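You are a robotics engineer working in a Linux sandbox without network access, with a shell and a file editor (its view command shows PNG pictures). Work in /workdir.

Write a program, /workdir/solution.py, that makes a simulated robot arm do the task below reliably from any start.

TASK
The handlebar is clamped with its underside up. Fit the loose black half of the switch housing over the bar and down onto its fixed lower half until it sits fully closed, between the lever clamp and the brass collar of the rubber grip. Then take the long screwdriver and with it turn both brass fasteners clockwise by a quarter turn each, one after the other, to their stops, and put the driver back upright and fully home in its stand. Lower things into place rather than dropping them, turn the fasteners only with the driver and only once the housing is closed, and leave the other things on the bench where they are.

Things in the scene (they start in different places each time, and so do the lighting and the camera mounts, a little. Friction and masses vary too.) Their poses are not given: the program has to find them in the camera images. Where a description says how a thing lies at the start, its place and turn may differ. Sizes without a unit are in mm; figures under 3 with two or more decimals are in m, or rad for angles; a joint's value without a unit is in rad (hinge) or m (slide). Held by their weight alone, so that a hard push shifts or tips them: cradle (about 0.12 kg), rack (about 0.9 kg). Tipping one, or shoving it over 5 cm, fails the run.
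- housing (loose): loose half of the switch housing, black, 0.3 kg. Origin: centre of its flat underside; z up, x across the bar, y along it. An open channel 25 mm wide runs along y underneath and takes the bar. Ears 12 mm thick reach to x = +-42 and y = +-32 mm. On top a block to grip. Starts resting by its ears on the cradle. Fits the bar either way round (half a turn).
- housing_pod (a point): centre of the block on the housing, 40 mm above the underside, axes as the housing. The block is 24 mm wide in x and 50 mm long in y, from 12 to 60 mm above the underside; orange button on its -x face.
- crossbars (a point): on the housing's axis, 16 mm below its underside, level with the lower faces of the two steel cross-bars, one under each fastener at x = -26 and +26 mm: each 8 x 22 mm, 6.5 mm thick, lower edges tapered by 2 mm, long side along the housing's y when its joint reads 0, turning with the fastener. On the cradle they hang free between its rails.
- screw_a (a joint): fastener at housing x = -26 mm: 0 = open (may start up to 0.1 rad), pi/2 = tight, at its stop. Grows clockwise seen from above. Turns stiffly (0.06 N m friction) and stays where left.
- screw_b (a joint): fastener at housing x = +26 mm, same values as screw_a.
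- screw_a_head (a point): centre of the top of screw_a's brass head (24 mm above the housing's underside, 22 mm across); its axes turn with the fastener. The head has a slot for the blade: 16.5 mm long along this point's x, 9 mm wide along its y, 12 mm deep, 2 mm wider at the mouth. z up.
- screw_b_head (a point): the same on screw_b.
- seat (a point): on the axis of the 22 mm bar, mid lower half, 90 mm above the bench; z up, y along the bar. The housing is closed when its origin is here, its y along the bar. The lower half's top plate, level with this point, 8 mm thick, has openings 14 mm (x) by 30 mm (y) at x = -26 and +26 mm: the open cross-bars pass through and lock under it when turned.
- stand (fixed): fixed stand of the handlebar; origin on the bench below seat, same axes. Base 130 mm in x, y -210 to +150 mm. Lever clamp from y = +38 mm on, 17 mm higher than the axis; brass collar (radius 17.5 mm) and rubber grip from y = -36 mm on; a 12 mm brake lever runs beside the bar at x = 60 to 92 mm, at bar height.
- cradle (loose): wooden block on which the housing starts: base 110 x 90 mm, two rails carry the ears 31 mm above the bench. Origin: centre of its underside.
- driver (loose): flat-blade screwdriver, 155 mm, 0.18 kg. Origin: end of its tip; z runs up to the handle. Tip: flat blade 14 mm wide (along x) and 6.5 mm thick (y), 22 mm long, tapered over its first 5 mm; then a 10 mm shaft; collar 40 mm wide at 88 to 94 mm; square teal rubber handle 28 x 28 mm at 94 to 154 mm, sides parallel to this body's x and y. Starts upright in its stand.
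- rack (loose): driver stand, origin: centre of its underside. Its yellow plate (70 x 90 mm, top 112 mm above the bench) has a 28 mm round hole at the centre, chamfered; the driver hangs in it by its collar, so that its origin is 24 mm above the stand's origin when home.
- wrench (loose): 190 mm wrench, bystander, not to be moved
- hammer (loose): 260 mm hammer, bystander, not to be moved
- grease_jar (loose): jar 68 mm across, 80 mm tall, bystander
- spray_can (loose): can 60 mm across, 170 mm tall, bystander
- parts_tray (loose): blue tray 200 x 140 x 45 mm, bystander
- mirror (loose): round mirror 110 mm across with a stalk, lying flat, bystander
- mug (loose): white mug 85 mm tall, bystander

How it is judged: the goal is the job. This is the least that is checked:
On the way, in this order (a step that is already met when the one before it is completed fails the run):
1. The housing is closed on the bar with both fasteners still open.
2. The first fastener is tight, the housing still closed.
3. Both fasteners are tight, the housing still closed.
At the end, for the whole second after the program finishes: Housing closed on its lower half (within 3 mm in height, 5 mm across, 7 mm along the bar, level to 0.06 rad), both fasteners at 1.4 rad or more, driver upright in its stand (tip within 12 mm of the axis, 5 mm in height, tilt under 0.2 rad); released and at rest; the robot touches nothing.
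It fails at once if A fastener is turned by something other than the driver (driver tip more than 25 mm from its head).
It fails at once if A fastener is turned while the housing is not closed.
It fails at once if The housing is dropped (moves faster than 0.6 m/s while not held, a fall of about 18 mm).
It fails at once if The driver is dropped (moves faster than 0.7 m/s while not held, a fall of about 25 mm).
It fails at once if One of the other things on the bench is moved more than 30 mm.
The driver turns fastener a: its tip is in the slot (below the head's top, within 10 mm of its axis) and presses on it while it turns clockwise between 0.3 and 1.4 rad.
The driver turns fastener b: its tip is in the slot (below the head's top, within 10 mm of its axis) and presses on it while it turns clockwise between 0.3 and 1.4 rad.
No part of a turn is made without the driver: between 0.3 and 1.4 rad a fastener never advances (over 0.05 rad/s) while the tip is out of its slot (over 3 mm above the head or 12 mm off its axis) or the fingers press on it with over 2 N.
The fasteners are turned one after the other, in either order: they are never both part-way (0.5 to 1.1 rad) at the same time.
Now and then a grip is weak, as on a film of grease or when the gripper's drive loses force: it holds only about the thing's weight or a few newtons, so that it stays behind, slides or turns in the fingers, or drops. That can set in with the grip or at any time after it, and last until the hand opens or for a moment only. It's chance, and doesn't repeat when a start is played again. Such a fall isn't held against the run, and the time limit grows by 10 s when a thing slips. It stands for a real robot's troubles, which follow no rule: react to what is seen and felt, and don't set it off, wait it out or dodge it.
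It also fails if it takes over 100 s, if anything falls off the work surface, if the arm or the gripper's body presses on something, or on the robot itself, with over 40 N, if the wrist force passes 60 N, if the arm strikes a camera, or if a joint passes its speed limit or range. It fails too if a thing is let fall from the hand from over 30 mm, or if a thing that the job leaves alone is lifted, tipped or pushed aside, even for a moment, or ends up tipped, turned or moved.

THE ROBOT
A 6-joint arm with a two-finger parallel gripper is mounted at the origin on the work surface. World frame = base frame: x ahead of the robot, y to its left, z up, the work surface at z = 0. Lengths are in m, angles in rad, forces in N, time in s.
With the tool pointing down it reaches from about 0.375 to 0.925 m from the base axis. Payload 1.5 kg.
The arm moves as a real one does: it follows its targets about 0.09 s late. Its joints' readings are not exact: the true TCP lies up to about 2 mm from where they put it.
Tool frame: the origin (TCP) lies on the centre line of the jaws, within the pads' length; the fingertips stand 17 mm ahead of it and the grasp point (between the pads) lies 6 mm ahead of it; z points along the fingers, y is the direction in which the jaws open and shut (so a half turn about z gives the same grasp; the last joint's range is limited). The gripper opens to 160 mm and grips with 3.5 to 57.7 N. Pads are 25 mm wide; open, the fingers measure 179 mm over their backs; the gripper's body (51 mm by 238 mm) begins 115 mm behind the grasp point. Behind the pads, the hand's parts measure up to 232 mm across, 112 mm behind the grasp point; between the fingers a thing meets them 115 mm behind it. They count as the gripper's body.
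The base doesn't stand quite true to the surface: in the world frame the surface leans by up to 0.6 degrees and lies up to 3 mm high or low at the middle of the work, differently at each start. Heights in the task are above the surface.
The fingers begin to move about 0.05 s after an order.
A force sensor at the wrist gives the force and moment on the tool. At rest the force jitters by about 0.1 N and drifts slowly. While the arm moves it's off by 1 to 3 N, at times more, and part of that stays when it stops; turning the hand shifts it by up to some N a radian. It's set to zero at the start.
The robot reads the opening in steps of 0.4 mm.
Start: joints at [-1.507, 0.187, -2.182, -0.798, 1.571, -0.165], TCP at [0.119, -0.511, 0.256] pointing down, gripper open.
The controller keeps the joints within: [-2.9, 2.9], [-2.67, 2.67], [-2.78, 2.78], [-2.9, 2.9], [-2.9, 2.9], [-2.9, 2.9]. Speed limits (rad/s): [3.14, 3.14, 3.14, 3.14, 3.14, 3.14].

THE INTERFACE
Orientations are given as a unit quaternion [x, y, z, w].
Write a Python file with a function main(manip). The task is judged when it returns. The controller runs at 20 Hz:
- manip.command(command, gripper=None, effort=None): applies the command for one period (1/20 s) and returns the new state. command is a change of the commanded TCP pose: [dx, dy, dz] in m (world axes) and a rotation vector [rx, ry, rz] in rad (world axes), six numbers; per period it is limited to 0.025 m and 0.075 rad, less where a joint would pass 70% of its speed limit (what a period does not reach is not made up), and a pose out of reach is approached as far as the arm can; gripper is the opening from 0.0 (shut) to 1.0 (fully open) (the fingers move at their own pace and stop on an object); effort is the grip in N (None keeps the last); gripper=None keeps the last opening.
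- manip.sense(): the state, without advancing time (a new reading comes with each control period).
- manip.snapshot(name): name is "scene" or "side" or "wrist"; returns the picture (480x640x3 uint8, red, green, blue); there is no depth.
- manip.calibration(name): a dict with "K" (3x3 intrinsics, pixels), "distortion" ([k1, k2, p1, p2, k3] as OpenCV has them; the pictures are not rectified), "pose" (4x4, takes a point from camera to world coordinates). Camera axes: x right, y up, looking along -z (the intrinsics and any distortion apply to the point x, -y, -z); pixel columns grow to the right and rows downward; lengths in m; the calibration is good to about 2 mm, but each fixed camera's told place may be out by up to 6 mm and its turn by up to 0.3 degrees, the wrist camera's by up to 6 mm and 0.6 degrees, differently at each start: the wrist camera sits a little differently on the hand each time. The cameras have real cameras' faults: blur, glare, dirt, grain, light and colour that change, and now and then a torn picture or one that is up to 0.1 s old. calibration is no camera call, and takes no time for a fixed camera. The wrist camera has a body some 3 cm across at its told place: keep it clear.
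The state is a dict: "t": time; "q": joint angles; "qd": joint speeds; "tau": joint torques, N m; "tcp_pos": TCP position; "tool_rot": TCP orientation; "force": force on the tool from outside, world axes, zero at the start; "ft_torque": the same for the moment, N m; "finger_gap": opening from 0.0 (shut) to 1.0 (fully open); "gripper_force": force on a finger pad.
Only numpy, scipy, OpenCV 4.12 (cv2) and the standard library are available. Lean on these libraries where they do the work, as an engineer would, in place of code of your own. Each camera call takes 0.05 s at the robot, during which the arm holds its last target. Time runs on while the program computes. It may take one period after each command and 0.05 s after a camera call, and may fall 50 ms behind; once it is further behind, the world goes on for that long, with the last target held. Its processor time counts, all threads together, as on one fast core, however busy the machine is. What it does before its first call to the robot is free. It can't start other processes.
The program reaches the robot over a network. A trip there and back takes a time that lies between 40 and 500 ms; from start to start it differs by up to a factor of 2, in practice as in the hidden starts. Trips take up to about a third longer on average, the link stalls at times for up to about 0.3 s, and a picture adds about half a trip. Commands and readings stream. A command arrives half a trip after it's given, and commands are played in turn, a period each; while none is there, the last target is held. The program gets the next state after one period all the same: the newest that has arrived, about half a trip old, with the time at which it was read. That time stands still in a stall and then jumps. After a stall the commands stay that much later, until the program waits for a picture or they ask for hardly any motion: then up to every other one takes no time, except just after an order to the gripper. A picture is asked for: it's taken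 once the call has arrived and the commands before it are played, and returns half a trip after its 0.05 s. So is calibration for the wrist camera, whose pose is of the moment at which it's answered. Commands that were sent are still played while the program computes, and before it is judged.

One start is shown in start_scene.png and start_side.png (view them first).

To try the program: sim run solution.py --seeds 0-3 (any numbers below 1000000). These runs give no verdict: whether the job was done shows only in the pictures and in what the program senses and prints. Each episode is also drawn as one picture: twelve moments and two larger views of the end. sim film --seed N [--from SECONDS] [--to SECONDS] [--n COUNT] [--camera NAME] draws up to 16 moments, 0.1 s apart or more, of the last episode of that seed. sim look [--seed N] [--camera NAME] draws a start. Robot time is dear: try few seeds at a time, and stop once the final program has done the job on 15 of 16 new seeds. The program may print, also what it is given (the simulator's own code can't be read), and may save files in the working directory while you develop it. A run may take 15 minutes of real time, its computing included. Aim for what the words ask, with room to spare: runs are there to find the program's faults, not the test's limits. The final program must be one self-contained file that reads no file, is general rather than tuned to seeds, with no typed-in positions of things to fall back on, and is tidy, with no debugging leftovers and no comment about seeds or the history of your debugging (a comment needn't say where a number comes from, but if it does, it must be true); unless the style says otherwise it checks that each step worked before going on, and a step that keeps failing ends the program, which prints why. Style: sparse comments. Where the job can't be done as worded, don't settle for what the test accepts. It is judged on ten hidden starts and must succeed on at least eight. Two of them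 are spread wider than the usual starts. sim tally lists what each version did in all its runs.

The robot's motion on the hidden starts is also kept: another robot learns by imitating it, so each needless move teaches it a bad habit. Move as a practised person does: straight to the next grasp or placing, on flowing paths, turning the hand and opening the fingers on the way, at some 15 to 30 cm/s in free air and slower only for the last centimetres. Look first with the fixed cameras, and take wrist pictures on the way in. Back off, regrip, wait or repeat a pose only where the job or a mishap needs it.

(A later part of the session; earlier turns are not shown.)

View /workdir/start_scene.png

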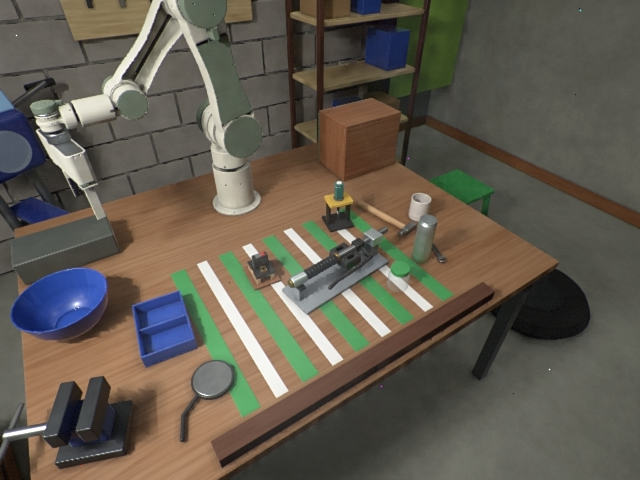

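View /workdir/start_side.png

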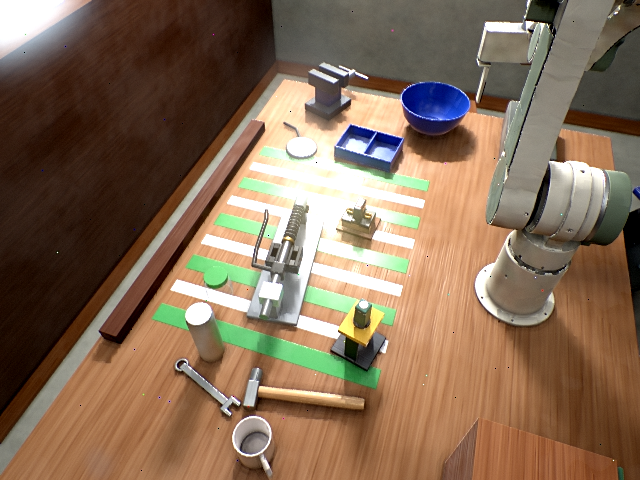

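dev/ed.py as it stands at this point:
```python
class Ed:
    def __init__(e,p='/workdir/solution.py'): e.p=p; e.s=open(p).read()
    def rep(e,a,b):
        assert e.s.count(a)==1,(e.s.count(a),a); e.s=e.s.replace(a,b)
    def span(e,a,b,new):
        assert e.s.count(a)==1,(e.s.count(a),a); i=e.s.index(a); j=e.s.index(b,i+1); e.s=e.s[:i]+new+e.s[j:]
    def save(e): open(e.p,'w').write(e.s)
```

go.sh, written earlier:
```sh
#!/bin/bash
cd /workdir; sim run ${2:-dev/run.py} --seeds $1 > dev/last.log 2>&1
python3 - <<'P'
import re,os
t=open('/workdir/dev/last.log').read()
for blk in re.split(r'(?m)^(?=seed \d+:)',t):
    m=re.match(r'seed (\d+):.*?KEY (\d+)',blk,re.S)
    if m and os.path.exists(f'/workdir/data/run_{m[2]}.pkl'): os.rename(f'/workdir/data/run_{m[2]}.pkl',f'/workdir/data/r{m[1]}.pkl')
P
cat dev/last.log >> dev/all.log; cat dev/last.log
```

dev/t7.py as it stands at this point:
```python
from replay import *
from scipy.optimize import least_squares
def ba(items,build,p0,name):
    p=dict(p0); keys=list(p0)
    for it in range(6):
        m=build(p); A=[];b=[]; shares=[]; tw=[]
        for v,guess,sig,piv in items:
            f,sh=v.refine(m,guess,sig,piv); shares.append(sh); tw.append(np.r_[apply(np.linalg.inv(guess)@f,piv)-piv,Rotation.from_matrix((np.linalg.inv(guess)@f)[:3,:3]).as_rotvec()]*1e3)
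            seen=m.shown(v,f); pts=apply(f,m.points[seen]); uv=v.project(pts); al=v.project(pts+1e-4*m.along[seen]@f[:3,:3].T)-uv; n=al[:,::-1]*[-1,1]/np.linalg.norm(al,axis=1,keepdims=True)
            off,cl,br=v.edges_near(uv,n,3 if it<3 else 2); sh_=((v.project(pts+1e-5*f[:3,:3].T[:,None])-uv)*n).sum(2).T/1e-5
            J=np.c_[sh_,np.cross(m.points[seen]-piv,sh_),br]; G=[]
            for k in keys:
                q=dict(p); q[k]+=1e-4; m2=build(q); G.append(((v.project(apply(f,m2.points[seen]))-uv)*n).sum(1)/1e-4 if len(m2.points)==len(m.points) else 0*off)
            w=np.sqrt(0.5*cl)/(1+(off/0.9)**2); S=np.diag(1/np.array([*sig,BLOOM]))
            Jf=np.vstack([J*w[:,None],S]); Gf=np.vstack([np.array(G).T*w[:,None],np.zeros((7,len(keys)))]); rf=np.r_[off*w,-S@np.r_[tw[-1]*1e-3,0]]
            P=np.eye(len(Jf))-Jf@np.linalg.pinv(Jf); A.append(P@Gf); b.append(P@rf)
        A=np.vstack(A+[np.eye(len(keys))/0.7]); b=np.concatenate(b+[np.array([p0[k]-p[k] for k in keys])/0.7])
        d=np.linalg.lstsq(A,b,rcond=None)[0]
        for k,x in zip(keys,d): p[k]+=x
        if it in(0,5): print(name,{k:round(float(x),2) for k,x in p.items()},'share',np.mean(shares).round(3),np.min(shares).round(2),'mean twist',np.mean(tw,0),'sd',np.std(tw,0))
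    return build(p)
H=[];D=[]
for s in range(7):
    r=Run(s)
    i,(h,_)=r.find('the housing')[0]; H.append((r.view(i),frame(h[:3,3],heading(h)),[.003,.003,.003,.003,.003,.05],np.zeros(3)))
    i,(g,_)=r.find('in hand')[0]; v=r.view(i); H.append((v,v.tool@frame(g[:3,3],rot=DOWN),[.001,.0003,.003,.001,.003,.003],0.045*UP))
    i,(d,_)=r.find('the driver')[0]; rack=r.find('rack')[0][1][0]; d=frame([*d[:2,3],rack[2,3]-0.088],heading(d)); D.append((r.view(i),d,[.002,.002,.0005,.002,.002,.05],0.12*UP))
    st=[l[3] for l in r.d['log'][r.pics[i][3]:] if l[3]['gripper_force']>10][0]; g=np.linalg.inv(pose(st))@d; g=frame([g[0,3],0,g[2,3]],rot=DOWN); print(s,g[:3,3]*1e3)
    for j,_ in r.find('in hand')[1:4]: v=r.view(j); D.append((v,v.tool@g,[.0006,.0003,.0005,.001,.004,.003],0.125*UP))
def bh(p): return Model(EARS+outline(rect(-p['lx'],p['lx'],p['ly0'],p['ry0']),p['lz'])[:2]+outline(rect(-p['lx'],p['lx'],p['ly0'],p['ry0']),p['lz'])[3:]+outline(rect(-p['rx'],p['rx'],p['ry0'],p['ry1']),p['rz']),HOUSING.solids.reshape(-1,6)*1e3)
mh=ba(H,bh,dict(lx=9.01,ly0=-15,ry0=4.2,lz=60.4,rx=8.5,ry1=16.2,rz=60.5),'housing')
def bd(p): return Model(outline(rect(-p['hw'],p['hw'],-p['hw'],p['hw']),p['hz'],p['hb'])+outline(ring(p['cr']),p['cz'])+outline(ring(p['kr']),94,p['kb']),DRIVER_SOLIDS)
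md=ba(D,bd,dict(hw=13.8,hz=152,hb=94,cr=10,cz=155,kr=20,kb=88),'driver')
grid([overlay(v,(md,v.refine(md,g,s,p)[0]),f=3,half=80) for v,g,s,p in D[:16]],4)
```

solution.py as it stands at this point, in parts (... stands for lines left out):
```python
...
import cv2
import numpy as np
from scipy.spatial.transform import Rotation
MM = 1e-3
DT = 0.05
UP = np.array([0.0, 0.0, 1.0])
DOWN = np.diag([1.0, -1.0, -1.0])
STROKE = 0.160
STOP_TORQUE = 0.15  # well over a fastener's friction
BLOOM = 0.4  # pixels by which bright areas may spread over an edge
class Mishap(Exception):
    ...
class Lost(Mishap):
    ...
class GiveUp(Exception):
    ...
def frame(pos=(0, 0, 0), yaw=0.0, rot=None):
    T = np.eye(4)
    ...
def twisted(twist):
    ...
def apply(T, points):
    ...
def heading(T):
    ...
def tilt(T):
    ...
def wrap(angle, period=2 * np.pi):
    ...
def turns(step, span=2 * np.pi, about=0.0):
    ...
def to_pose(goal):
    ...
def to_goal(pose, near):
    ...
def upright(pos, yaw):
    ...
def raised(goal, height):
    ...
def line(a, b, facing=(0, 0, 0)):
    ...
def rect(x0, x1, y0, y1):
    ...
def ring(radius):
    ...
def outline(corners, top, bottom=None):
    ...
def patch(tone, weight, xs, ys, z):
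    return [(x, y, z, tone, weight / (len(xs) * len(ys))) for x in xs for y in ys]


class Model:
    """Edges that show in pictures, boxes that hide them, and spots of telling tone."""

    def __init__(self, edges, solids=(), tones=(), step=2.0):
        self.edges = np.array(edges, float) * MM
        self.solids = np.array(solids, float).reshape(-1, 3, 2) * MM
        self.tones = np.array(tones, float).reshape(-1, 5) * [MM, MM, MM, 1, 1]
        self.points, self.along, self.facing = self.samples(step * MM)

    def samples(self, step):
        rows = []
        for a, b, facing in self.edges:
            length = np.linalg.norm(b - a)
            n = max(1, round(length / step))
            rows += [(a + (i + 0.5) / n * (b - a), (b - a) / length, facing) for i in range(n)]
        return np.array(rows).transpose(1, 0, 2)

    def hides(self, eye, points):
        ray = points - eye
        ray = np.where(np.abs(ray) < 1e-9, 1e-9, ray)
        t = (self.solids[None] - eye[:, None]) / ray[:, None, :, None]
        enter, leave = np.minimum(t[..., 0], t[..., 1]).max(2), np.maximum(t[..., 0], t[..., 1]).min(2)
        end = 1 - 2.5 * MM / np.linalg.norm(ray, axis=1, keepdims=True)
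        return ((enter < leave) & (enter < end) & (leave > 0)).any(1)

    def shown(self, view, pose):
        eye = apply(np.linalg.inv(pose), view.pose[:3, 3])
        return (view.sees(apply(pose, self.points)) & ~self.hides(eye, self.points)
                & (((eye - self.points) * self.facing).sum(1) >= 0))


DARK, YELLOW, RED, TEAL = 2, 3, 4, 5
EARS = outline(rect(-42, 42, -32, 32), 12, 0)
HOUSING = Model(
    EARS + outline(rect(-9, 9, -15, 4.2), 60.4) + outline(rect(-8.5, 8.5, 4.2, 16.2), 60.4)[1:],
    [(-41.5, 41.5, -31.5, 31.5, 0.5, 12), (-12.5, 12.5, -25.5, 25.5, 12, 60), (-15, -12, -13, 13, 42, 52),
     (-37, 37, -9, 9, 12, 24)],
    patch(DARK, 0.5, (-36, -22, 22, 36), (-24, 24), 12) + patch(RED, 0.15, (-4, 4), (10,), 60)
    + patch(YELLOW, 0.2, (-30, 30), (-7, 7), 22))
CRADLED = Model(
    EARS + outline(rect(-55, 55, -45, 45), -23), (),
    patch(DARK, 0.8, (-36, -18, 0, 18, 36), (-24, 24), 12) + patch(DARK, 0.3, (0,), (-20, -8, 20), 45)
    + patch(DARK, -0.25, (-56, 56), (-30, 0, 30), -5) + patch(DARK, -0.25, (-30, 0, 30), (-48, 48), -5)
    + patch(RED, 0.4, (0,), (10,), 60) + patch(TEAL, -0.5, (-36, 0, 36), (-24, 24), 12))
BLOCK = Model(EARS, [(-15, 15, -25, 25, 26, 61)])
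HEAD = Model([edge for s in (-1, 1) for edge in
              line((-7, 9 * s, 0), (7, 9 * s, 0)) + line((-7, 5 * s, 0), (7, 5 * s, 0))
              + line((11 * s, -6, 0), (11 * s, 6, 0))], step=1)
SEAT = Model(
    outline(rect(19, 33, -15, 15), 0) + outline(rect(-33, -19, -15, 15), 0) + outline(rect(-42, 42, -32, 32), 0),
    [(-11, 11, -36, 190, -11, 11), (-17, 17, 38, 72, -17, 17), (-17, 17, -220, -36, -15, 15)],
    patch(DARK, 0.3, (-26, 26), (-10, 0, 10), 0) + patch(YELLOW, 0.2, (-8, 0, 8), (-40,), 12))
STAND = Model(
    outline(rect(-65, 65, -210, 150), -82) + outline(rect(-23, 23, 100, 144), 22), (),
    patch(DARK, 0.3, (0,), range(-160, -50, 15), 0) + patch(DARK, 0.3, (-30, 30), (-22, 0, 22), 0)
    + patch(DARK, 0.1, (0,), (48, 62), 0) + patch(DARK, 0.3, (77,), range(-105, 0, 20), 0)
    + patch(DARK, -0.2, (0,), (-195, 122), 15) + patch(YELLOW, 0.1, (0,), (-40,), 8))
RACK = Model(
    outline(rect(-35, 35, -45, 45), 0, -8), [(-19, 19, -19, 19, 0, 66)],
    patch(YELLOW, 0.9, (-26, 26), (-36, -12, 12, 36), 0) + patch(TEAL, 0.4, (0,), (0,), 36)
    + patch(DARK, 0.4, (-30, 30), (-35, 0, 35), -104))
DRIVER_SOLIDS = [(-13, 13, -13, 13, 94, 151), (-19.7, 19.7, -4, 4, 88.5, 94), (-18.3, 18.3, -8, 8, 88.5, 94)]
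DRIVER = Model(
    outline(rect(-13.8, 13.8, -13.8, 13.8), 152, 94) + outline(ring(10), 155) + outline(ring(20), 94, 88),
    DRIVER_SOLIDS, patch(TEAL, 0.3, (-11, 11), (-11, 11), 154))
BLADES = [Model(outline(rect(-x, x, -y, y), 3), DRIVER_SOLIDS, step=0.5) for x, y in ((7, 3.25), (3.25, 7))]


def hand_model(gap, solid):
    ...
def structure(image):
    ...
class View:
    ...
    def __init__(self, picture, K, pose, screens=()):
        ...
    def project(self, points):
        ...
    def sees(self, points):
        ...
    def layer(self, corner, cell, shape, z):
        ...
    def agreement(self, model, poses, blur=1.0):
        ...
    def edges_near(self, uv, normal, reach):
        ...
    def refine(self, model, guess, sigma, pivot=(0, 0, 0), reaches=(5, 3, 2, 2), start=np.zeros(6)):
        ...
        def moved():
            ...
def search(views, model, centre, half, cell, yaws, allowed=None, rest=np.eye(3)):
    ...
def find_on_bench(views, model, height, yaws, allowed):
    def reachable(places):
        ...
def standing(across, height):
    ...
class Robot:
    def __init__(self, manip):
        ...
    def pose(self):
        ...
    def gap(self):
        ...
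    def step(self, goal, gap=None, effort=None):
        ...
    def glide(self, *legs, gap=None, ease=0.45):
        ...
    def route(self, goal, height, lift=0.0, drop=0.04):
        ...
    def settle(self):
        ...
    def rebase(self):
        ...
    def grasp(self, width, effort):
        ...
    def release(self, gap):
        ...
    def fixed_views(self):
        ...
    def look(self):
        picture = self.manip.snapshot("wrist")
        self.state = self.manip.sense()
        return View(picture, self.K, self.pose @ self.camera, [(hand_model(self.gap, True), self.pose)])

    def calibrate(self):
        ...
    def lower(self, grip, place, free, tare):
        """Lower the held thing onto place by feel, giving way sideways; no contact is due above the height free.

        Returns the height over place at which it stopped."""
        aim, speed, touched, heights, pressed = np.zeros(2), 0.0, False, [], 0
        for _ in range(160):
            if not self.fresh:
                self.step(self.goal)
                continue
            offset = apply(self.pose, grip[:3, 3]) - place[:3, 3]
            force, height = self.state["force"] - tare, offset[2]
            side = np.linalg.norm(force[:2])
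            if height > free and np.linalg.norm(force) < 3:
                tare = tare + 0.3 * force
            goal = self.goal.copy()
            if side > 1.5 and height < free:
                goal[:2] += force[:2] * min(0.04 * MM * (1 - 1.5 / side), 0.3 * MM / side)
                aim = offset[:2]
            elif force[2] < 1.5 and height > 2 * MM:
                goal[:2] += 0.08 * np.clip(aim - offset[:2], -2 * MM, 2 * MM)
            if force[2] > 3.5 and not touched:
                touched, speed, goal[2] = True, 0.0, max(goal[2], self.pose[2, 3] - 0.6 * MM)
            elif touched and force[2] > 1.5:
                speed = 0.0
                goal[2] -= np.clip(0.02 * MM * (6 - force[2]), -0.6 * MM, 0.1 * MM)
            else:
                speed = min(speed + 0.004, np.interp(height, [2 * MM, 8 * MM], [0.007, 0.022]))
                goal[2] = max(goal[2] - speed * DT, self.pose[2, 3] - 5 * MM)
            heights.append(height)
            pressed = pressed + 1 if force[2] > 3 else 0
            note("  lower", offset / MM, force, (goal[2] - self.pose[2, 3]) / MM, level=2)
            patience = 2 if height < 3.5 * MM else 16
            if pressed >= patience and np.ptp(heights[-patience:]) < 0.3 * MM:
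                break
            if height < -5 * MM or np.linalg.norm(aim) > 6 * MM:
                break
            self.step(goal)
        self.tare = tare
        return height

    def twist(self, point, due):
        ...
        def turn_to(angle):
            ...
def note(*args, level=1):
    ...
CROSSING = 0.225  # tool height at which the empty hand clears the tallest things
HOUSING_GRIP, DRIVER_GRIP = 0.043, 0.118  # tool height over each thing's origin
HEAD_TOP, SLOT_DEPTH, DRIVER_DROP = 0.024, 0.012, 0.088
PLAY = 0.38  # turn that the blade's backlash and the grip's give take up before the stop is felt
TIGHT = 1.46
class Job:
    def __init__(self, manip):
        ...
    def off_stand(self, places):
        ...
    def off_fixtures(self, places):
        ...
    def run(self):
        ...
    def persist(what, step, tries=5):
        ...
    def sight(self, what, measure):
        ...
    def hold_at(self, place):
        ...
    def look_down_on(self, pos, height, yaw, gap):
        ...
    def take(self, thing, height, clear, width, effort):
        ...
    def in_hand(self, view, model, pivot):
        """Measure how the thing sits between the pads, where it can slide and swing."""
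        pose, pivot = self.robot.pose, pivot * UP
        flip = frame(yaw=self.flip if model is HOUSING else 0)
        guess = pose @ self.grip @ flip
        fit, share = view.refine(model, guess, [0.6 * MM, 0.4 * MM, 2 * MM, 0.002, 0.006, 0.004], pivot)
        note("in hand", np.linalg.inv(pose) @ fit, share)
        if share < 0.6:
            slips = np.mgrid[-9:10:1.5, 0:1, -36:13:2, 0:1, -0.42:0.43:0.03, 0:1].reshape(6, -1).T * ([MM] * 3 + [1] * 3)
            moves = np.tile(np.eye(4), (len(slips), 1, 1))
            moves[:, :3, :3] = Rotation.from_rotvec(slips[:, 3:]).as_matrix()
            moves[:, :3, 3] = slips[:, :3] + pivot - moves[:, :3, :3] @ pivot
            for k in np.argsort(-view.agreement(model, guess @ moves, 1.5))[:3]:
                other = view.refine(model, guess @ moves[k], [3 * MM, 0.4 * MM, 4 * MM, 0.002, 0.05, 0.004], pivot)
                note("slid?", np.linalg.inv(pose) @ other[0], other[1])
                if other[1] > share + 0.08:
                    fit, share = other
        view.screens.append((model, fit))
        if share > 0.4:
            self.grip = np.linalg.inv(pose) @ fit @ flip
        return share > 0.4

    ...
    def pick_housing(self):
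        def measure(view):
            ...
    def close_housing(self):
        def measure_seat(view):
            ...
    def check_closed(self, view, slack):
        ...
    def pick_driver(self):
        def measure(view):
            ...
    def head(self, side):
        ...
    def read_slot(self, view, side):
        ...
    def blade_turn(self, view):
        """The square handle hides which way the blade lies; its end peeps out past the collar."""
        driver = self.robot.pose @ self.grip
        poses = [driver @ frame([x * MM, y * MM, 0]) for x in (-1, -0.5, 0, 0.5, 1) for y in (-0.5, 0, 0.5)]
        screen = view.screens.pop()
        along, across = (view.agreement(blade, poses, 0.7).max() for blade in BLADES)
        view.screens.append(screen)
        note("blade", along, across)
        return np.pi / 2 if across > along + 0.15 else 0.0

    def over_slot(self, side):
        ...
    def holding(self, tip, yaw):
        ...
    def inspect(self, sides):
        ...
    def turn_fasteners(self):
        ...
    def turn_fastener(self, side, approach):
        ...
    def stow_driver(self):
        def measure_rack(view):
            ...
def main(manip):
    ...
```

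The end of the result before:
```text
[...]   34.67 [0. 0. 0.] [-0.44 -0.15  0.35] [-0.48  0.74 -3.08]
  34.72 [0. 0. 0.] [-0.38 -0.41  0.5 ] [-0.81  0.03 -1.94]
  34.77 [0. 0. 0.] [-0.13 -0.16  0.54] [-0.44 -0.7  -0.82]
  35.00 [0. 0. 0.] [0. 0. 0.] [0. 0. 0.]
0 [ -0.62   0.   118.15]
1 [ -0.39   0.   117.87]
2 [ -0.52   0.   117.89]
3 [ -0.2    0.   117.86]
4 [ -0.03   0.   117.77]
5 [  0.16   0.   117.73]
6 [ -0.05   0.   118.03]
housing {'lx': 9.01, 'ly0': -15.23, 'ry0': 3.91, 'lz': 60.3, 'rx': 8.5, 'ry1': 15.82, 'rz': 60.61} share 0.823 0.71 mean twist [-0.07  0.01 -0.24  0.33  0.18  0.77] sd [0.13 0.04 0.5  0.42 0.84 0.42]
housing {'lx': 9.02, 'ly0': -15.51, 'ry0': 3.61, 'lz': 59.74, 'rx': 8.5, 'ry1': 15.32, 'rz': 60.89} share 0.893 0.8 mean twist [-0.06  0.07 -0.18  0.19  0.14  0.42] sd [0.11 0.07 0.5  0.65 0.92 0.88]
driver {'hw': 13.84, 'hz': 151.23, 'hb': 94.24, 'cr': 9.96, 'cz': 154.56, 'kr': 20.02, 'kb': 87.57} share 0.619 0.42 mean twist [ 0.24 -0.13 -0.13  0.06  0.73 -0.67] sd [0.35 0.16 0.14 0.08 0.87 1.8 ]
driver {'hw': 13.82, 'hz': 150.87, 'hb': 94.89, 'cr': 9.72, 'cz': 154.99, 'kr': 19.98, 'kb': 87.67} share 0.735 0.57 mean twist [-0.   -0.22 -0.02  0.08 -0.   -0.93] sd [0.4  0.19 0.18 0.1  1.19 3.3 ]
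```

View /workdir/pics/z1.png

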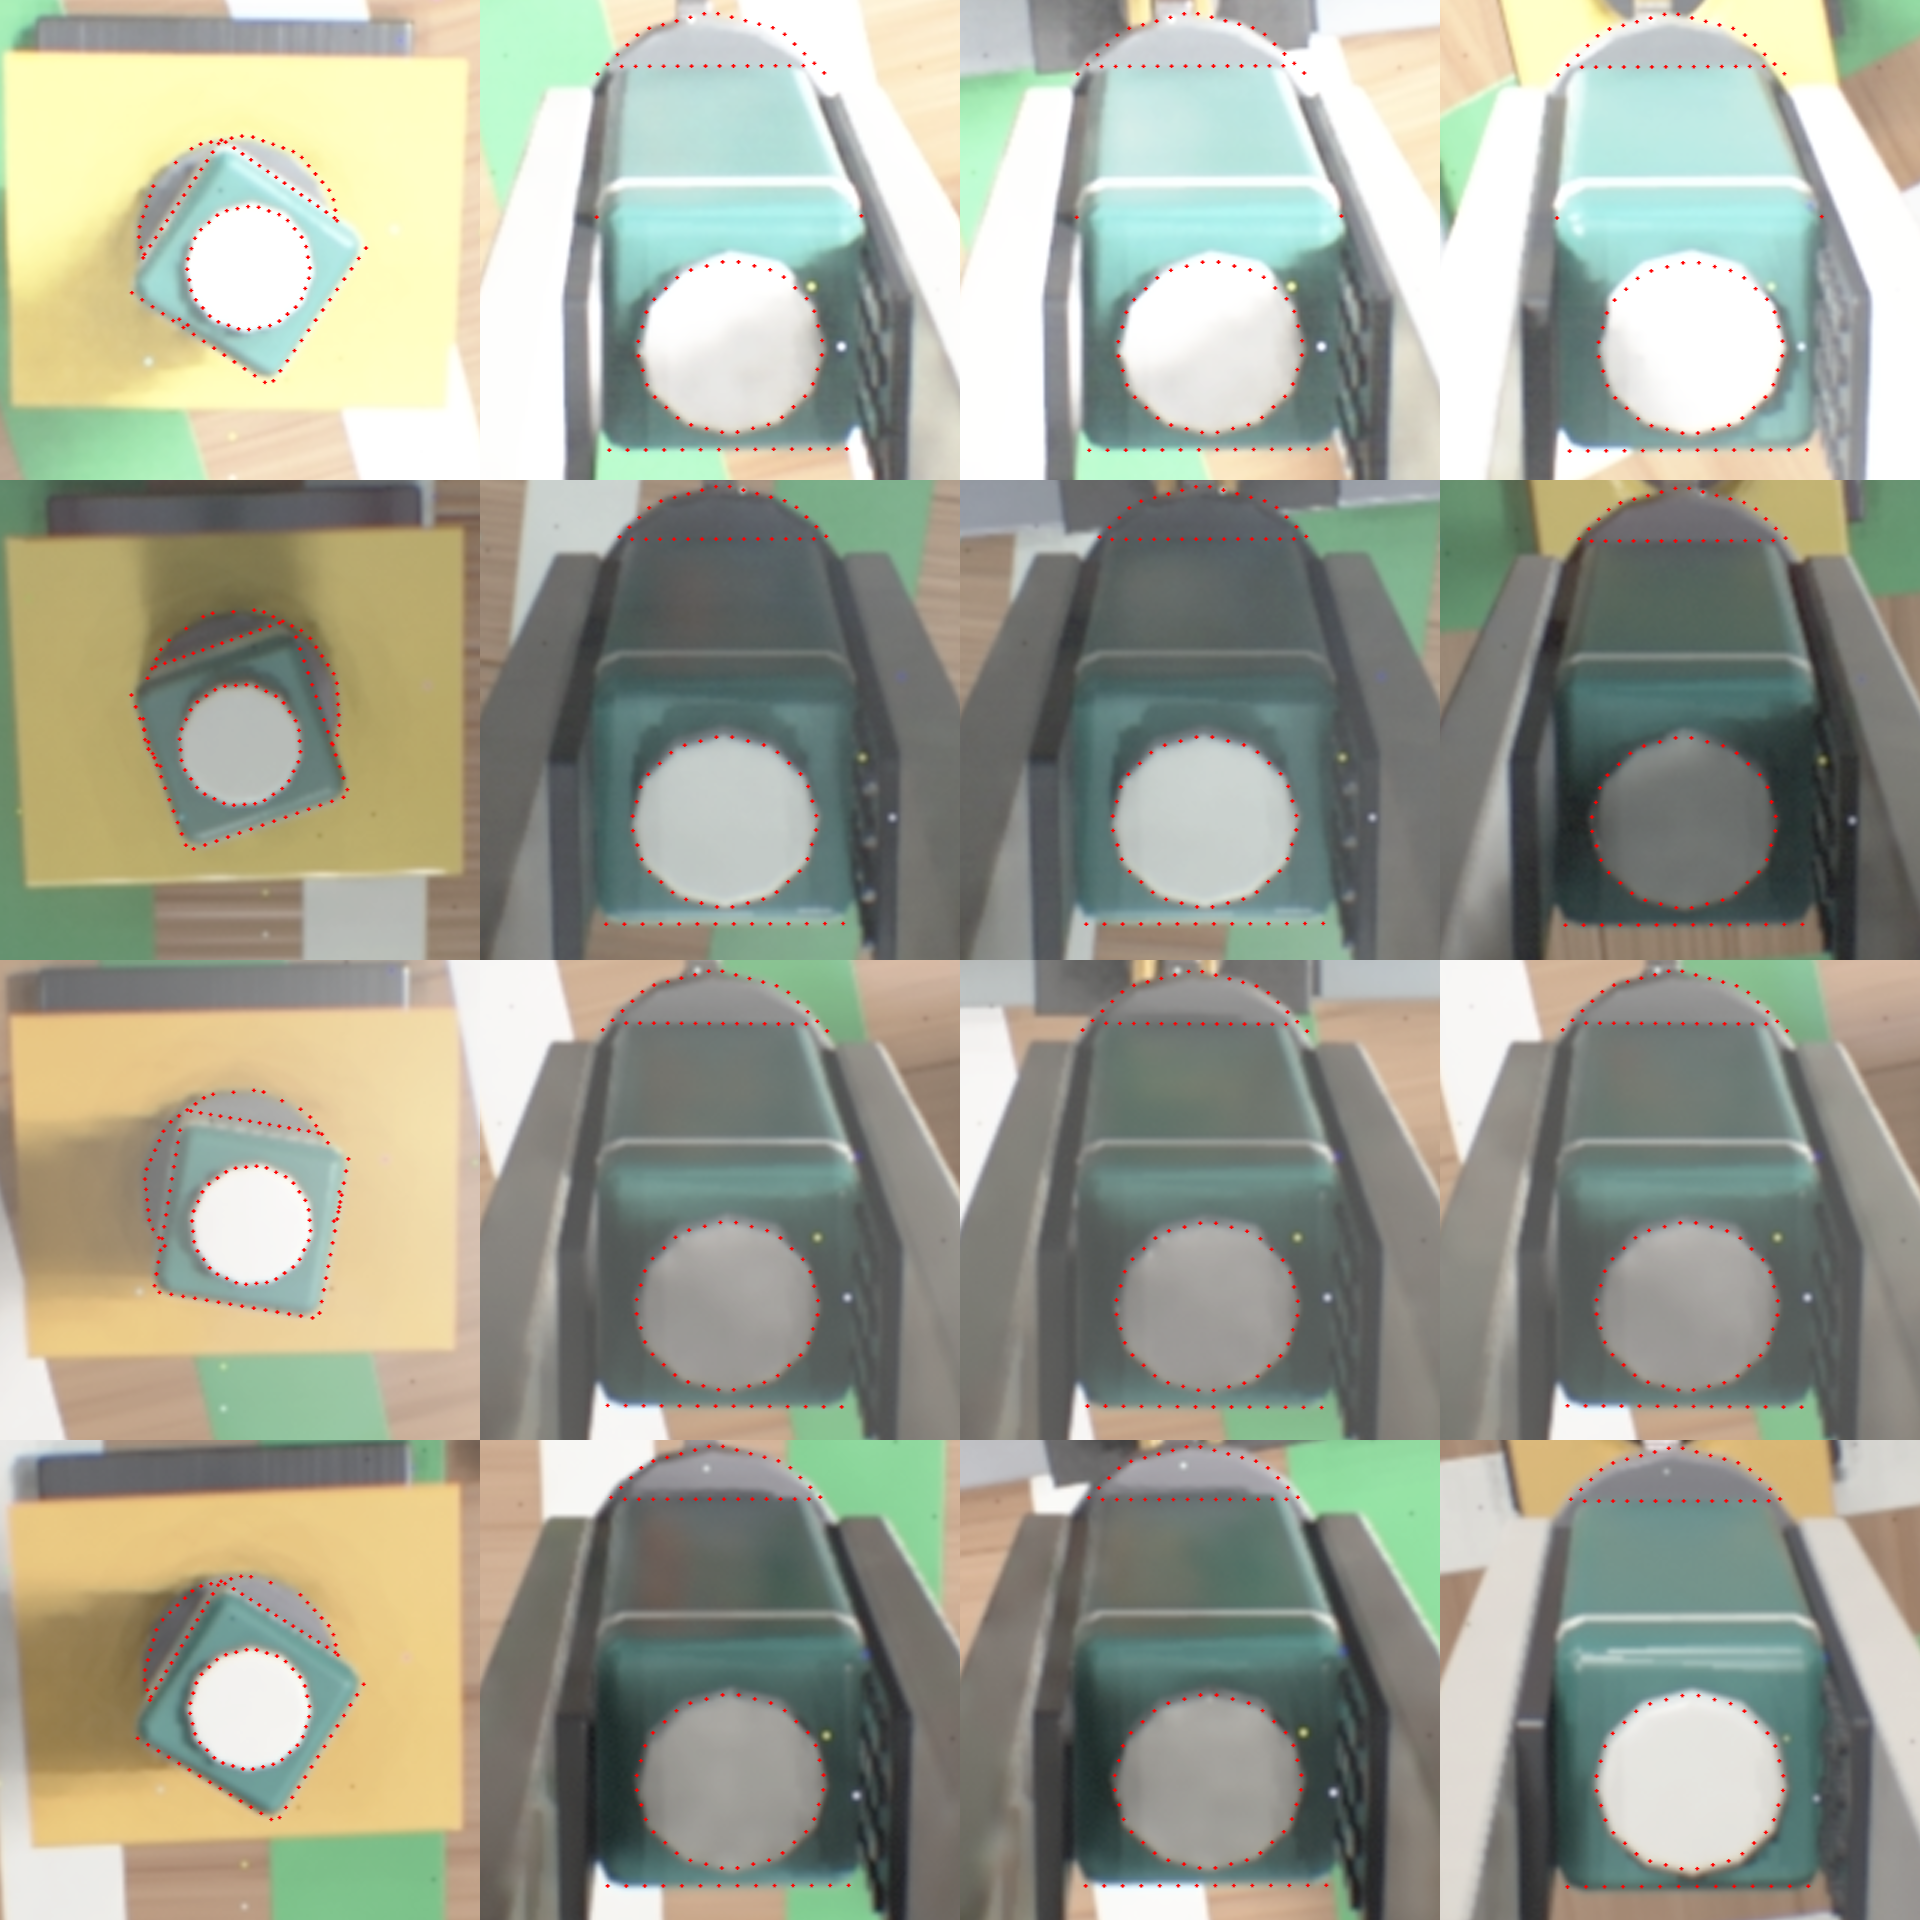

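```bash
cd /workdir/dev; python3 - <<'E'
s=open('t7.py').read()
s=s.replace("for it in range(6)","for it in range(14)").replace("it in(0,5)","it in(5,13)").replace("p[k]+=x","p[k]+=1.5*x")
s=s.replace("outline(ring(p['cr']),p['cz'])","outline(ring(p['cr']),p['cz'],p['cb'])").replace("cr=10,cz=155,","cr=10,cz=155,cb=154,").replace("hz=152,hb=94","hz=151,hb=94.5")
s=s.replace("ly0=-15,ry0=4.2,lz=60.4,rx=8.5,ry1=16.2,rz=60.5","ly0=-15.6,ry0=3.5,lz=60,rx=8.5,ry1=15.3,rz=61")
open('t7.py','w').write(s)
E
python3 t7.py | tail -4
```

```text
housing {'lx': 9.03, 'ly0': -15.57, 'ry0': 3.58, 'lz': 59.66, 'rx': 8.5, 'ry1': 15.24, 'rz': 60.99} share 0.893 0.78 mean twist [-0.06  0.09 -0.17  0.12  0.12  0.35] sd [0.11 0.08 0.5  0.63 0.97 0.84]
housing {'lx': 9.03, 'ly0': -15.57, 'ry0': 3.58, 'lz': 59.66, 'rx': 8.5, 'ry1': 15.24, 'rz': 60.99} share 0.893 0.78 mean twist [-0.06  0.09 -0.17  0.12  0.12  0.33] sd [0.11 0.08 0.49 0.64 0.95 0.86]
driver {'hw': 13.84, 'hz': 150.82, 'hb': 94.99, 'cr': 9.68, 'cz': 155.05, 'cb': 153.26, 'kr': 19.99, 'kb': 87.67} share 0.719 0.37 mean twist [ 0.03 -0.16 -0.01  0.07  0.1  -0.39] sd [0.38 0.17 0.18 0.1  1.14 1.16]
driver {'hw': 13.85, 'hz': 150.8, 'hb': 95.08, 'cr': 9.66, 'cz': 155.13, 'cb': 153.18, 'kr': 20.0, 'kb': 87.73} share 0.734 0.49 mean twist [ 0.03 -0.21 -0.    0.08  0.17 -0.29] sd [0.4  0.18 0.19 0.11 1.25 1.24]
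```

```bash
cd /workdir/dev; python3 - <<'E'
from ed import Ed
e=Ed()
e.rep("outline(rect(-9, 9, -15, 4.2), 60.4) + outline(rect(-8.5, 8.5, 4.2, 16.2), 60.4)[1:]","outline(rect(-9, 9, -15.6, 3.6), 59.7) + outline(rect(-8.5, 8.5, 3.6, 15.2), 61)[1:]")
e.rep("outline(rect(-13.8, 13.8, -13.8, 13.8), 152, 94) + outline(ring(10), 155) + outline(ring(20), 94, 88)","outline(rect(-13.8, 13.8, -13.8, 13.8), 151, 95) + outline(ring(9.7), 155, 153.5) + outline(ring(20), 94, 88)")
e.rep('''        picture = self.manip.snapshot("wrist")
        self.state = self.manip.sense()
        return View(picture, self.K, self.pose @ self.camera, [(hand_model(self.gap, True), self.pose)])''','''        before = to_goal(self.pose, self.goal[5])
        picture = self.manip.snapshot("wrist")
        self.state = self.manip.sense()
        self.seen_from = to_pose(0.4 * before + 0.6 * to_goal(self.pose, self.goal[5]))  # the arm still creeps a little
        return View(picture, self.K, self.seen_from @ self.camera, [(hand_model(self.gap, True), self.seen_from)])''')
e.rep("pose, pivot = self.robot.pose, pivot * UP","pose, pivot = self.robot.seen_from, pivot * UP")
e.rep("driver = self.robot.pose @ self.grip\n        poses","driver = self.robot.seen_from @ self.grip\n        poses")
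e.rep("[0.6 * MM, 0.4 * MM, 2 * MM, 0.002, 0.006, 0.004], pivot)","[0.6 * MM, 0.4 * MM, MM, 0.002, 0.006, 0.004], pivot)")
e.rep("if share < 0.6:\n            slips","if share < 0.55:\n            slips")
e.rep("if other[1] > share + 0.08:","if other[1] > share + 0.2:")
e.rep("if height < -5 * MM or","if height < -7 * MM or")
e.save()
E
./go.sh 7,8,10-17 | grep -v -e KEY -e drawn -e printed
```

```text
seed 7: ran (38.73 s, 0.6 s of it while the program computed)
  peaks (forces smoothed over 0.04 s; joint_speed as a share of its limit): {'wrist_N': 13.12, 'joint_speed': 0.45}
      0.4 cal 0.945 [0. 0. 0.]
      4.1 the housing [ 540.7 -228.    28.7] [ 0.135 -0.004  0.002] 0.879
      8.6 in hand [ 0.3 -0.3 43.4] [ 0.    -0.008 -3.141] 0.890
      8.6 the lower half [560.2  68.1  89.6] [-0.193  0.     0.   ] 0.822
     11.6 lowered 0.102
     12.4 closed [-0.3  0.4 -2. ] [ 0.001  0.002 -0.001] 0.795
     15.2 rack [352.7 349.7 113.5] [ 0.148 -0.     0.   ] 1.000
     15.2 the driver [352.5 349.4  25.6] [ 0.013 -0.     0.004] 0.823
     19.9 in hand [  0.9   0.1 117.4] [ 0.    -0.003 -3.141] 0.826
     19.9 blade 0.737 -0.350
     19.9 closed [0.7 1.2 0. ] [-0.002 -0.     0.001] 0.845
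     20.0 slot 1 0.000 0.884 0.884 0.141
     20.0 slot -1 0.040 0.778 0.778 0.173
     22.4 lowered 1.133
     24.8 turned 2.011 1.951
     27.1 in hand [  1.1   0.1 117.3] [ 0.    -0.005 -3.141] 0.767
     27.1 closed [-0.7  1.7  0.1] [-0.022 -0.001  0.   ] 0.788
     27.1 slot 1 1.580 0.853 0.201 0.853
     28.9 lowered 1.019
     31.1 turned 1.988 1.911
     33.7 in hand [  1.    0.1 117.1] [ 0.    -0.003 -3.142] 0.837
     33.7 the driver's stand [352.9 349.9 113.6] [ 0.147 -0.     0.   ] 1.000
     35.6 lowered 0.779
     37.3 the stowed driver [353.8 350.3  26.5] [-2.067  0.     0.001] 0.780
     37.3 !! done: housing closed, both fasteners tight, driver home
seed 8: ran (37.52 s, 0.58 s of it while the program computed)
  peaks (forces smoothed over 0.04 s; joint_speed as a share of its limit): {'wrist_N': 8.68, 'joint_speed': 0.46}
      0.4 cal 0.880 [0. 0. 0.]
      4.0 the housing [ 474.8 -216.1   30.3] [ 0.24  -0.001 -0.   ] 0.922
      8.3 in hand [-0.7 -0.1 43.3] [-0.001 -0.003  3.141] 0.836
      8.3 the lower half [717.4  43.7  87.2] [ 0.089  0.    -0.   ] 0.976
     11.3 lowered 0.381
     12.0 closed [-0.1  0.1 -2.1] [0.002 0.005 0.003] 0.882
     14.3 rack [575.1 240.2 111.4] [ 0.005  0.    -0.   ] 0.656
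     14.3 the driver [566.8 240.2  23.4] [0.25  0.001 0.002] 0.840
     18.8 in hand [ -0.4   0.1 118.1] [ 0.     0.001 -3.142] 0.726
     18.8 blade 0.557 -0.084
     18.8 closed [1.2 0.9 0. ] [0.002 0.001 0.001] 0.951
     18.8 slot 1 0.060 0.854 0.854 0.192
     18.8 slot -1 0.020 0.844 0.844 0.155
     21.5 lowered 1.473
     23.8 turned 1.935 1.891
     26.3 in hand [ -0.5   0.1 118.2] [0.    0.001 3.142] 0.793
     26.3 closed [-1.2  1.3 -0.1] [ 0.003 -0.     0.001] 0.777
     26.3 slot 1 1.580 0.820 0.294 0.820
     27.9 lowered 1.769
     30.1 turned 2.005 1.931
     32.3 in hand [ -0.8  -0.  118.3] [ 0.     0.004 -3.142] 0.854
     32.3 the driver's stand [572.5 239.9 111.3] [0.005 0.    0.   ] 0.598
     34.4 lowered -0.401
     36.1 the stowed driver [575.  241.6  23.2] [-1.749 -0.002  0.006] 0.916
     36.1 !! done: housing closed, both fasteners tight, driver home
seed 10: ran (38.63 s, 0.62 s of it while the program computed)
  peaks (forces smoothed over 0.04 s; joint_speed as a share of its limit): {'wrist_N': 10.63, 'joint_speed': 0.46}
      0.4 cal 0.902 [ 0.  0. -0.]
      3.7 the housing [ 383.  -254.4   31.4] [-0.026  0.002  0.   ] 0.947
      8.7 in hand [-0.5 -0.2 43.8] [-0.     0.002  3.141] 0.979
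      8.7 the lower half [655.5   4.1  87.8] [-0.098  0.     0.   ] 0.862
     11.6 lowered 0.464
     12.2 closed [2.6 0.2 1.8] [-0.005 -0.003 -0.001] 0.735
     14.9 rack [461.  228.9 114. ] [-0.034  0.     0.   ] 1.000
     15.0 the driver [461.  228.4  26. ] [0.342 0.002 0.002] 0.713
     19.5 in hand [ -0.1   0.2 118.1] [ 0.     0.001 -3.141] 0.812
     19.5 blade 0.474 -0.057
     19.5 closed [2.1 1.3 0. ] [-0.003  0.001  0.001] 0.898
     19.5 slot 1 0.080 0.867 0.867 0.215
     19.5 slot -1 0.060 0.835 0.835 0.164
     22.1 lowered 1.335
     24.4 turned 1.919 1.871
     26.9 in hand [ -0.2   0.3 118.1] [ 0.     0.002 -3.141] 0.741
     26.9 closed [0.4 2.1 0.1] [-0.002 -0.001  0.   ] 0.642
     26.9 slot 1 1.580 0.829 0.270 0.829
     28.6 lowered 1.831
     30.9 turned 1.970 1.891
     33.4 in hand [ -0.3   0.2 118.1] [ 0.     0.003 -3.141] 0.826
     33.4 the driver's stand [461.4 228.5 113.9] [-0.036  0.     0.   ] 1.000
     35.4 lowered 0.004
     37.2 the stowed driver [463.4 229.1  25.9] [-1.967 -0.001  0.006] 0.863
     37.2 !! done: housing closed, both fasteners tight, driver home
seed 11: stopped at 34.70 s: the force at the wrist passed 60 N (34.7 s, 0.63 s of it while the program computed)
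  peaks (forces smoothed over 0.04 s; joint_speed as a share of its limit): {'wrist_N': 61.46, 'joint_speed': 0.45}
      0.4 cal 1.000 [ 0.01 -0.   -0.  ]
      5.0 the housing [427.5 112.8  27.2] [-0.629  0.    -0.002] 0.961
      9.6 in hand [ 0.9 -0.4 43.4] [-0.001 -0.005  3.141] 0.911
      9.6 the lower half [631.2 -96.3  87.1] [-0.028 -0.    -0.   ] 0.884
     12.5 lowered -0.667
     13.0 closed [ 0.2 -0.2 -2.8] [ 0.005 -0.001  0.001] 0.910
     15.8 rack [ 484.1 -369.6  108.3] [ 1.579 -0.     0.   ] 0.656
     15.8 the driver [ 474.  -359.2   20.5] [ 0.04  -0.003  0.   ] 0.808
     20.5 in hand [  0.5  -0.2 116.4] [ 0.    -0.003  3.142] 0.663
     20.5 blade 0.749 -0.000
     20.5 closed [ 1.7 -0.  -0. ] [ 0.001 -0.001 -0.   ] 0.951
     20.6 slot 1 0.040 0.865 0.865 0.158
     20.6 slot -1 0.020 0.819 0.819 0.196
     23.2 lowered 0.363
     25.4 turned 1.937 1.911
     27.7 in hand [  0.8  -0.2 116.4] [ 0.    -0.005  3.142] 0.709
     27.7 closed [-1.4  0.5 -0.1] [-0.023  0.     0.   ] 0.720
     27.7 slot 1 1.540 0.870 0.143 0.870
     29.5 lowered 0.340
     31.6 turned 1.975 1.931
     34.0 in hand [  1.1  -0.2 116. ] [ 0.    -0.005  3.142] 0.942
     34.0 the driver's stand [ 484.3 -369.6  108.3] [ 1.581 -0.     0.   ] 0.670
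seed 12: ran (40.46 s, 0.54 s of it while the program computed)
  peaks (forces smoothed over 0.04 s; joint_speed as a share of its limit): {'wrist_N': 17.21, 'joint_speed': 0.46}
      0.4 cal 0.934 [-0.   -0.    0.01]
      5.6 the housing [359.7 273.2  30. ] [-0.194 -0.003 -0.004] 0.888
     10.2 in hand [ 0.4 -0.3 43.3] [-0.    -0.005  3.141] 0.678
     10.2 the lower half [570.3 -23.1  90.1] [-0.125 -0.001 -0.   ] 0.745
     13.0 lowered 0.820
     13.7 closed [ 0.2  0.1 -1.8] [ 0.002 -0.006  0.001] 0.798
     16.5 rack [ 377.9 -316.7  112.6] [ 0.024 -0.    -0.   ] 1.000
     16.5 the driver [ 377.9 -316.6   24.8] [ 0.236 -0.004  0.   ] 0.777
     21.5 in hand [ -0.   -0.  116.5] [-0.    -0.003  3.142] 0.634
     21.5 blade 0.697 -0.233
     21.5 closed [ 1.6  0.9 -0. ] [ 0.002 -0.001 -0.001] 0.913
     21.5 slot 1 0.100 0.798 0.798 0.146
     21.6 slot -1 0.100 0.809 0.809 0.222
     24.1 lowered 1.854
     26.3 turned 1.886 1.851
     28.6 in hand [  0.1  -0.  116.3] [-0.    -0.004  3.141] 0.634
     28.6 closed [-0.1  1.5  0. ] [-0.002  0.001 -0.001] 0.721
     28.6 slot 1 1.600 0.630 0.141 0.630
     30.3 lowered 1.802
     32.4 turned 1.917 1.851
     35.2 in hand [  0.6  -0.  116.1] [-0.    -0.006 -3.142] 0.829
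     35.2 the driver's stand [ 377.8 -317.3  112.7] [ 0.027 -0.    -0.   ] 0.905
     37.3 lowered 1.767
     39.1 the stowed driver [ 379.9 -319.1   26.1] [-1.969 -0.004 -0.005] 0.870
     39.1 !! done: housing closed, both fasteners tight, driver home
seed 13: ran (39.93 s, 0.52 s of it while the program computed)
  peaks (forces smoothed over 0.04 s; joint_speed as a share of its limit): {'wrist_N': 9.05, 'joint_speed': 0.46}
      0.4 cal 0.954 [ 0. -0.  0.]
      3.9 the housing [ 447.2 -188.8   30.7] [-0.011  0.    -0.002] 0.985
      8.5 in hand [-0.6 -0.2 44.3] [-0.     0.002  3.141] 0.959
      8.5 the lower half [706.6  27.7  87.2] [-0.068 -0.    -0.   ] 0.824
     11.6 lowered -0.266
     12.3 closed [ 0.3  0.4 -2.3] [0.003 0.007 0.001] 0.842
     15.1 rack [518.6 293.9 111.5] [0.064 0.    0.   ] 0.994
     15.2 the driver [519.1 293.5  23.6] [-0.212  0.     0.001] 0.852
     19.9 in hand [ -0.1   0.  118. ] [ 0.     0.002 -3.142] 0.733
     19.9 blade 0.558 -0.131
     19.9 closed [ 1.7  0.7 -0. ] [ 0.002  0.001 -0.   ] 0.917
     19.9 slot 1 0.080 0.840 0.840 0.228
     19.9 slot -1 0.060 0.852 0.852 0.210
     23.2 lowered 0.188
     25.7 turned 1.909 1.871
     28.1 in hand [ -0.3   0.  118.1] [ 0.     0.003 -3.142] 0.744
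     28.1 closed [-0.2  1.5  0.1] [ 0.002 -0.001 -0.001] 0.766
     28.1 slot 1 1.580 0.821 0.204 0.821
     30.0 lowered 0.488
     32.1 turned 1.985 1.891
     34.7 in hand [ -0.6   0.1 118. ] [ 0.     0.005 -3.141] 0.872
     34.7 the driver's stand [518.7 293.3 111.5] [0.066 0.    0.   ] 1.000
     36.8 lowered 0.116
     38.6 the stowed driver [520.7 293.9  24.1] [-1.942 -0.002  0.007] 0.878
     38.6 !! done: housing closed, both fasteners tight, driver home
seed 14: ran (37.44 s, 0.41 s of it while the program computed)
  peaks (forces smoothed over 0.04 s; joint_speed as a share of its limit): {'wrist_N': 12.62, 'joint_speed': 0.46}
      0.3 cal 0.940 [ 0. -0.  0.]
      4.0 the housing [ 515.5 -153.2   31.4] [ 0.027 -0.005 -0.003] 0.932
      7.7 in hand [ 0.1 -0.2 43. ] [-0.001 -0.004  3.141] 0.807
      7.7 the lower half [681.  -66.8  88.3] [ 0.143 -0.     0.   ] 0.877
     10.4 lowered 1.784
     10.9 closed [-0.1 -0.1 -1.9] [ 0.002 -0.003  0.004] 0.820
     13.9 rack [464.6 171.5 110. ] [-0.26 -0.   -0.  ] 0.975
     13.9 the driver [464.4 171.3  22.1] [-0.303 -0.002  0.001] 0.843
     18.8 in hand [  0.5   0.1 117.3] [-0.    -0.002 -3.142] 0.721
     18.8 blade 0.763 -0.150
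     18.8 closed [1.6 0.1 0. ] [ 0.002 -0.001 -0.001] 0.937
     18.8 slot 1 0.060 0.803 0.803 0.175
     18.8 slot -1 0.100 0.867 0.867 0.171
     21.6 lowered 1.915
     23.9 turned 1.904 1.891
     26.2 in hand [  0.7   0.1 117.4] [ 0.    -0.004 -3.141] 0.674
     26.2 closed [-0.3  1.1  0.1] [ 0.001  0.    -0.001] 0.771
     26.2 slot 1 1.580 0.777 0.203 0.777
     27.9 lowered 1.669
     29.9 turned 1.917 1.851
     32.4 in hand [  0.7   0.2 117.1] [ 0.    -0.003 -3.141] 0.860
     32.4 the driver's stand [465.  170.8 110.1] [-0.262 -0.    -0.   ] 1.000
     34.3 lowered 0.513
     36.1 the stowed driver [467.3 171.5  22.7] [-1.712 -0.005  0.   ] 0.908
     36.1 !! done: housing closed, both fasteners tight, driver home
seed 15: ran (38.78 s, 0.47 s of it while the program computed)
  peaks (forces smoothed over 0.04 s; joint_speed as a share of its limit): {'wrist_N': 12.62, 'joint_speed': 0.46}
      0.3 cal 0.899 [-0.    0.01  0.  ]
      3.5 the housing [ 431.4 -240.6   26.7] [-0.465 -0.002  0.002] 0.942
      8.3 in hand [-0.5 -0.3 44.6] [ 0.003  0.001 -3.141] 0.898
      8.3 the lower half [602.3  68.8  87.3] [-0.182 -0.    -0.   ] 0.776
     12.0 lowered -0.850
     12.7 closed [ 0.5  0.7 -2.9] [ 0.005  0.003 -0.001] 0.789
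     15.2 rack [391.9 288.8 110.6] [ 0.207 -0.     0.   ] 1.000
     15.3 the driver [392.5 288.1  22.7] [-0.001 -0.003  0.003] 0.735
     19.7 in hand [ -0.1   0.3 117.9] [-0.    -0.001 -3.141] 0.679
     19.7 blade 0.523 -0.221
     19.7 closed [1.6 1.9 0. ] [0.003 0.    0.001] 0.951
     19.7 slot 1 0.040 0.842 0.842 0.211
     19.7 slot -1 0.100 0.863 0.863 0.195
     22.4 lowered 0.091
     24.6 turned 1.954 1.911
     26.9 in hand [ -0.1   0.5 118. ] [-0.    -0.002 -3.141] 0.630
     26.9 closed [-0.6  3.5 -0. ] [-0.019 -0.001  0.001] 0.833
     26.9 slot 1 1.580 0.838 0.208 0.838
     28.8 lowered 0.097
     30.9 turned 1.919 1.851
     33.2 in hand [ -0.1   0.4 118. ] [ 0.    -0.001 -3.141] 0.778
     33.2 the driver's stand [392.  287.9 110.7] [0.206 0.    0.001] 0.981
     35.5 lowered 0.175
     37.4 the stowed driver [394.8 289.   22.8] [-2.043 -0.004  0.006] 0.855
     37.4 !! done: housing closed, both fasteners tight, driver home
seed 16: ran (36.42 s, 0.5 s of it while the program computed)
  peaks (forces smoothed over 0.04 s; joint_speed as a share of its limit): {'wrist_N': 15.37, 'joint_speed': 0.46}
      0.4 cal 0.950 [0. 0. 0.]
      3.3 the housing [ 355.2 -290.4   35.1] [-0.215 -0.002 -0.006] 0.932
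      7.6 in hand [ 0.5 -0.1 43. ] [-0.002 -0.003  3.141] 0.855
      7.6 the lower half [592.1 -31.2  91.2] [ 0.164 -0.     0.   ] 0.868
     10.8 lowered 0.881
     11.4 closed [-0.1 -0.6 -2.8] [-0.001  0.003  0.002] 0.765
     14.0 rack [422.4 139.1 112.8] [-0.294  0.     0.   ] 0.994
     14.1 the driver [422.7 138.9  24.8] [ 0.07  -0.002  0.001] 0.935
     18.3 in hand [  0.2   0.1 117.1] [ 0.    -0.001  3.142] 0.628
     18.3 blade 0.708 -0.324
     18.3 closed [ 1.9 -0.5  0.1] [-0.     0.    -0.001] 0.971
     18.3 slot 1 0.020 0.888 0.888 0.197
     18.3 slot -1 0.080 0.882 0.882 0.178
     20.9 lowered 0.448
     23.1 turned 1.963 1.931
     25.5 in hand [  0.4   0.1 116.6] [ 0.    -0.003  3.142] 0.651
     25.5 closed [-1.   0.3  0. ] [-0.009 -0.    -0.001] 0.756
     25.5 slot 1 1.580 0.770 0.205 0.770
     27.1 lowered 1.157
     29.3 turned 1.969 1.871
     31.4 in hand [  0.4   0.1 116.7] [ 0.    -0.001 -3.142] 0.860
     31.4 the driver's stand [422.8 138.6 113. ] [-0.294  0.     0.   ] 1.000
     33.2 lowered 0.697
     35.1 the stowed driver [425.4 139.6  26. ] [-1.71  -0.004  0.001] 0.894
     35.1 !! done: housing closed, both fasteners tight, driver home
seed 17: ran (38.04 s, 0.49 s of it while the program computed)
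  peaks (forces smoothed over 0.04 s; joint_speed as a share of its limit): {'wrist_N': 9.74, 'joint_speed': 0.46}
      0.4 cal 0.893 [-0.    0.    0.01]
      3.8 the housing [ 446.3 -226.6   29.1] [ 0.23  -0.002  0.001] 0.908
      8.1 in hand [ 0.5 -0.3 43.7] [-0.    -0.004  3.141] 0.816
      8.1 the lower half [ 652.6 -130.4   88.8] [-0.052 -0.     0.   ] 0.767
     11.0 lowered -0.526
     11.6 closed [ 0.3  0.1 -2.7] [ 0.002 -0.     0.007] 0.825
     14.2 rack [450.7  81.3 113.3] [ 0.065 -0.     0.   ] 0.994
     14.2 the driver [450.7  80.8  25.4] [-0.342 -0.001  0.002] 0.823
     18.8 in hand [  0.1   0.1 118.4] [-0.     0.003 -3.141] 0.826
     18.8 blade 0.526 0.141
     18.8 closed [ 1.1  0.3 -0.1] [0.001 0.    0.   ] 0.893
     18.8 slot 1 0.060 0.896 0.896 0.198
     18.8 slot -1 0.040 0.828 0.828 0.219
     21.4 lowered 0.921
     23.7 turned 1.951 1.891
     26.1 in hand [  0.1   0.2 118.4] [-0.     0.003 -3.141] 0.791
     26.1 closed [-0.5  1.1  0.1] [ 0.002 -0.    -0.001] 0.797
     26.1 slot 1 1.560 0.851 0.208 0.851
     28.0 lowered 0.659
     30.4 turned 2.007 1.911
     32.9 in hand [ -0.1   0.1 118.4] [ 0.     0.004 -3.142] 0.802
     32.9 the driver's stand [450.6  81.3 113. ] [ 0.065 -0.     0.   ] 1.000
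     34.9 lowered 0.035
     36.7 the stowed driver [452.4  81.7  25. ] [-1.943 -0.003  0.006] 0.758
     36.7 !! done: housing closed, both fasteners tight, driver home
10 run
```

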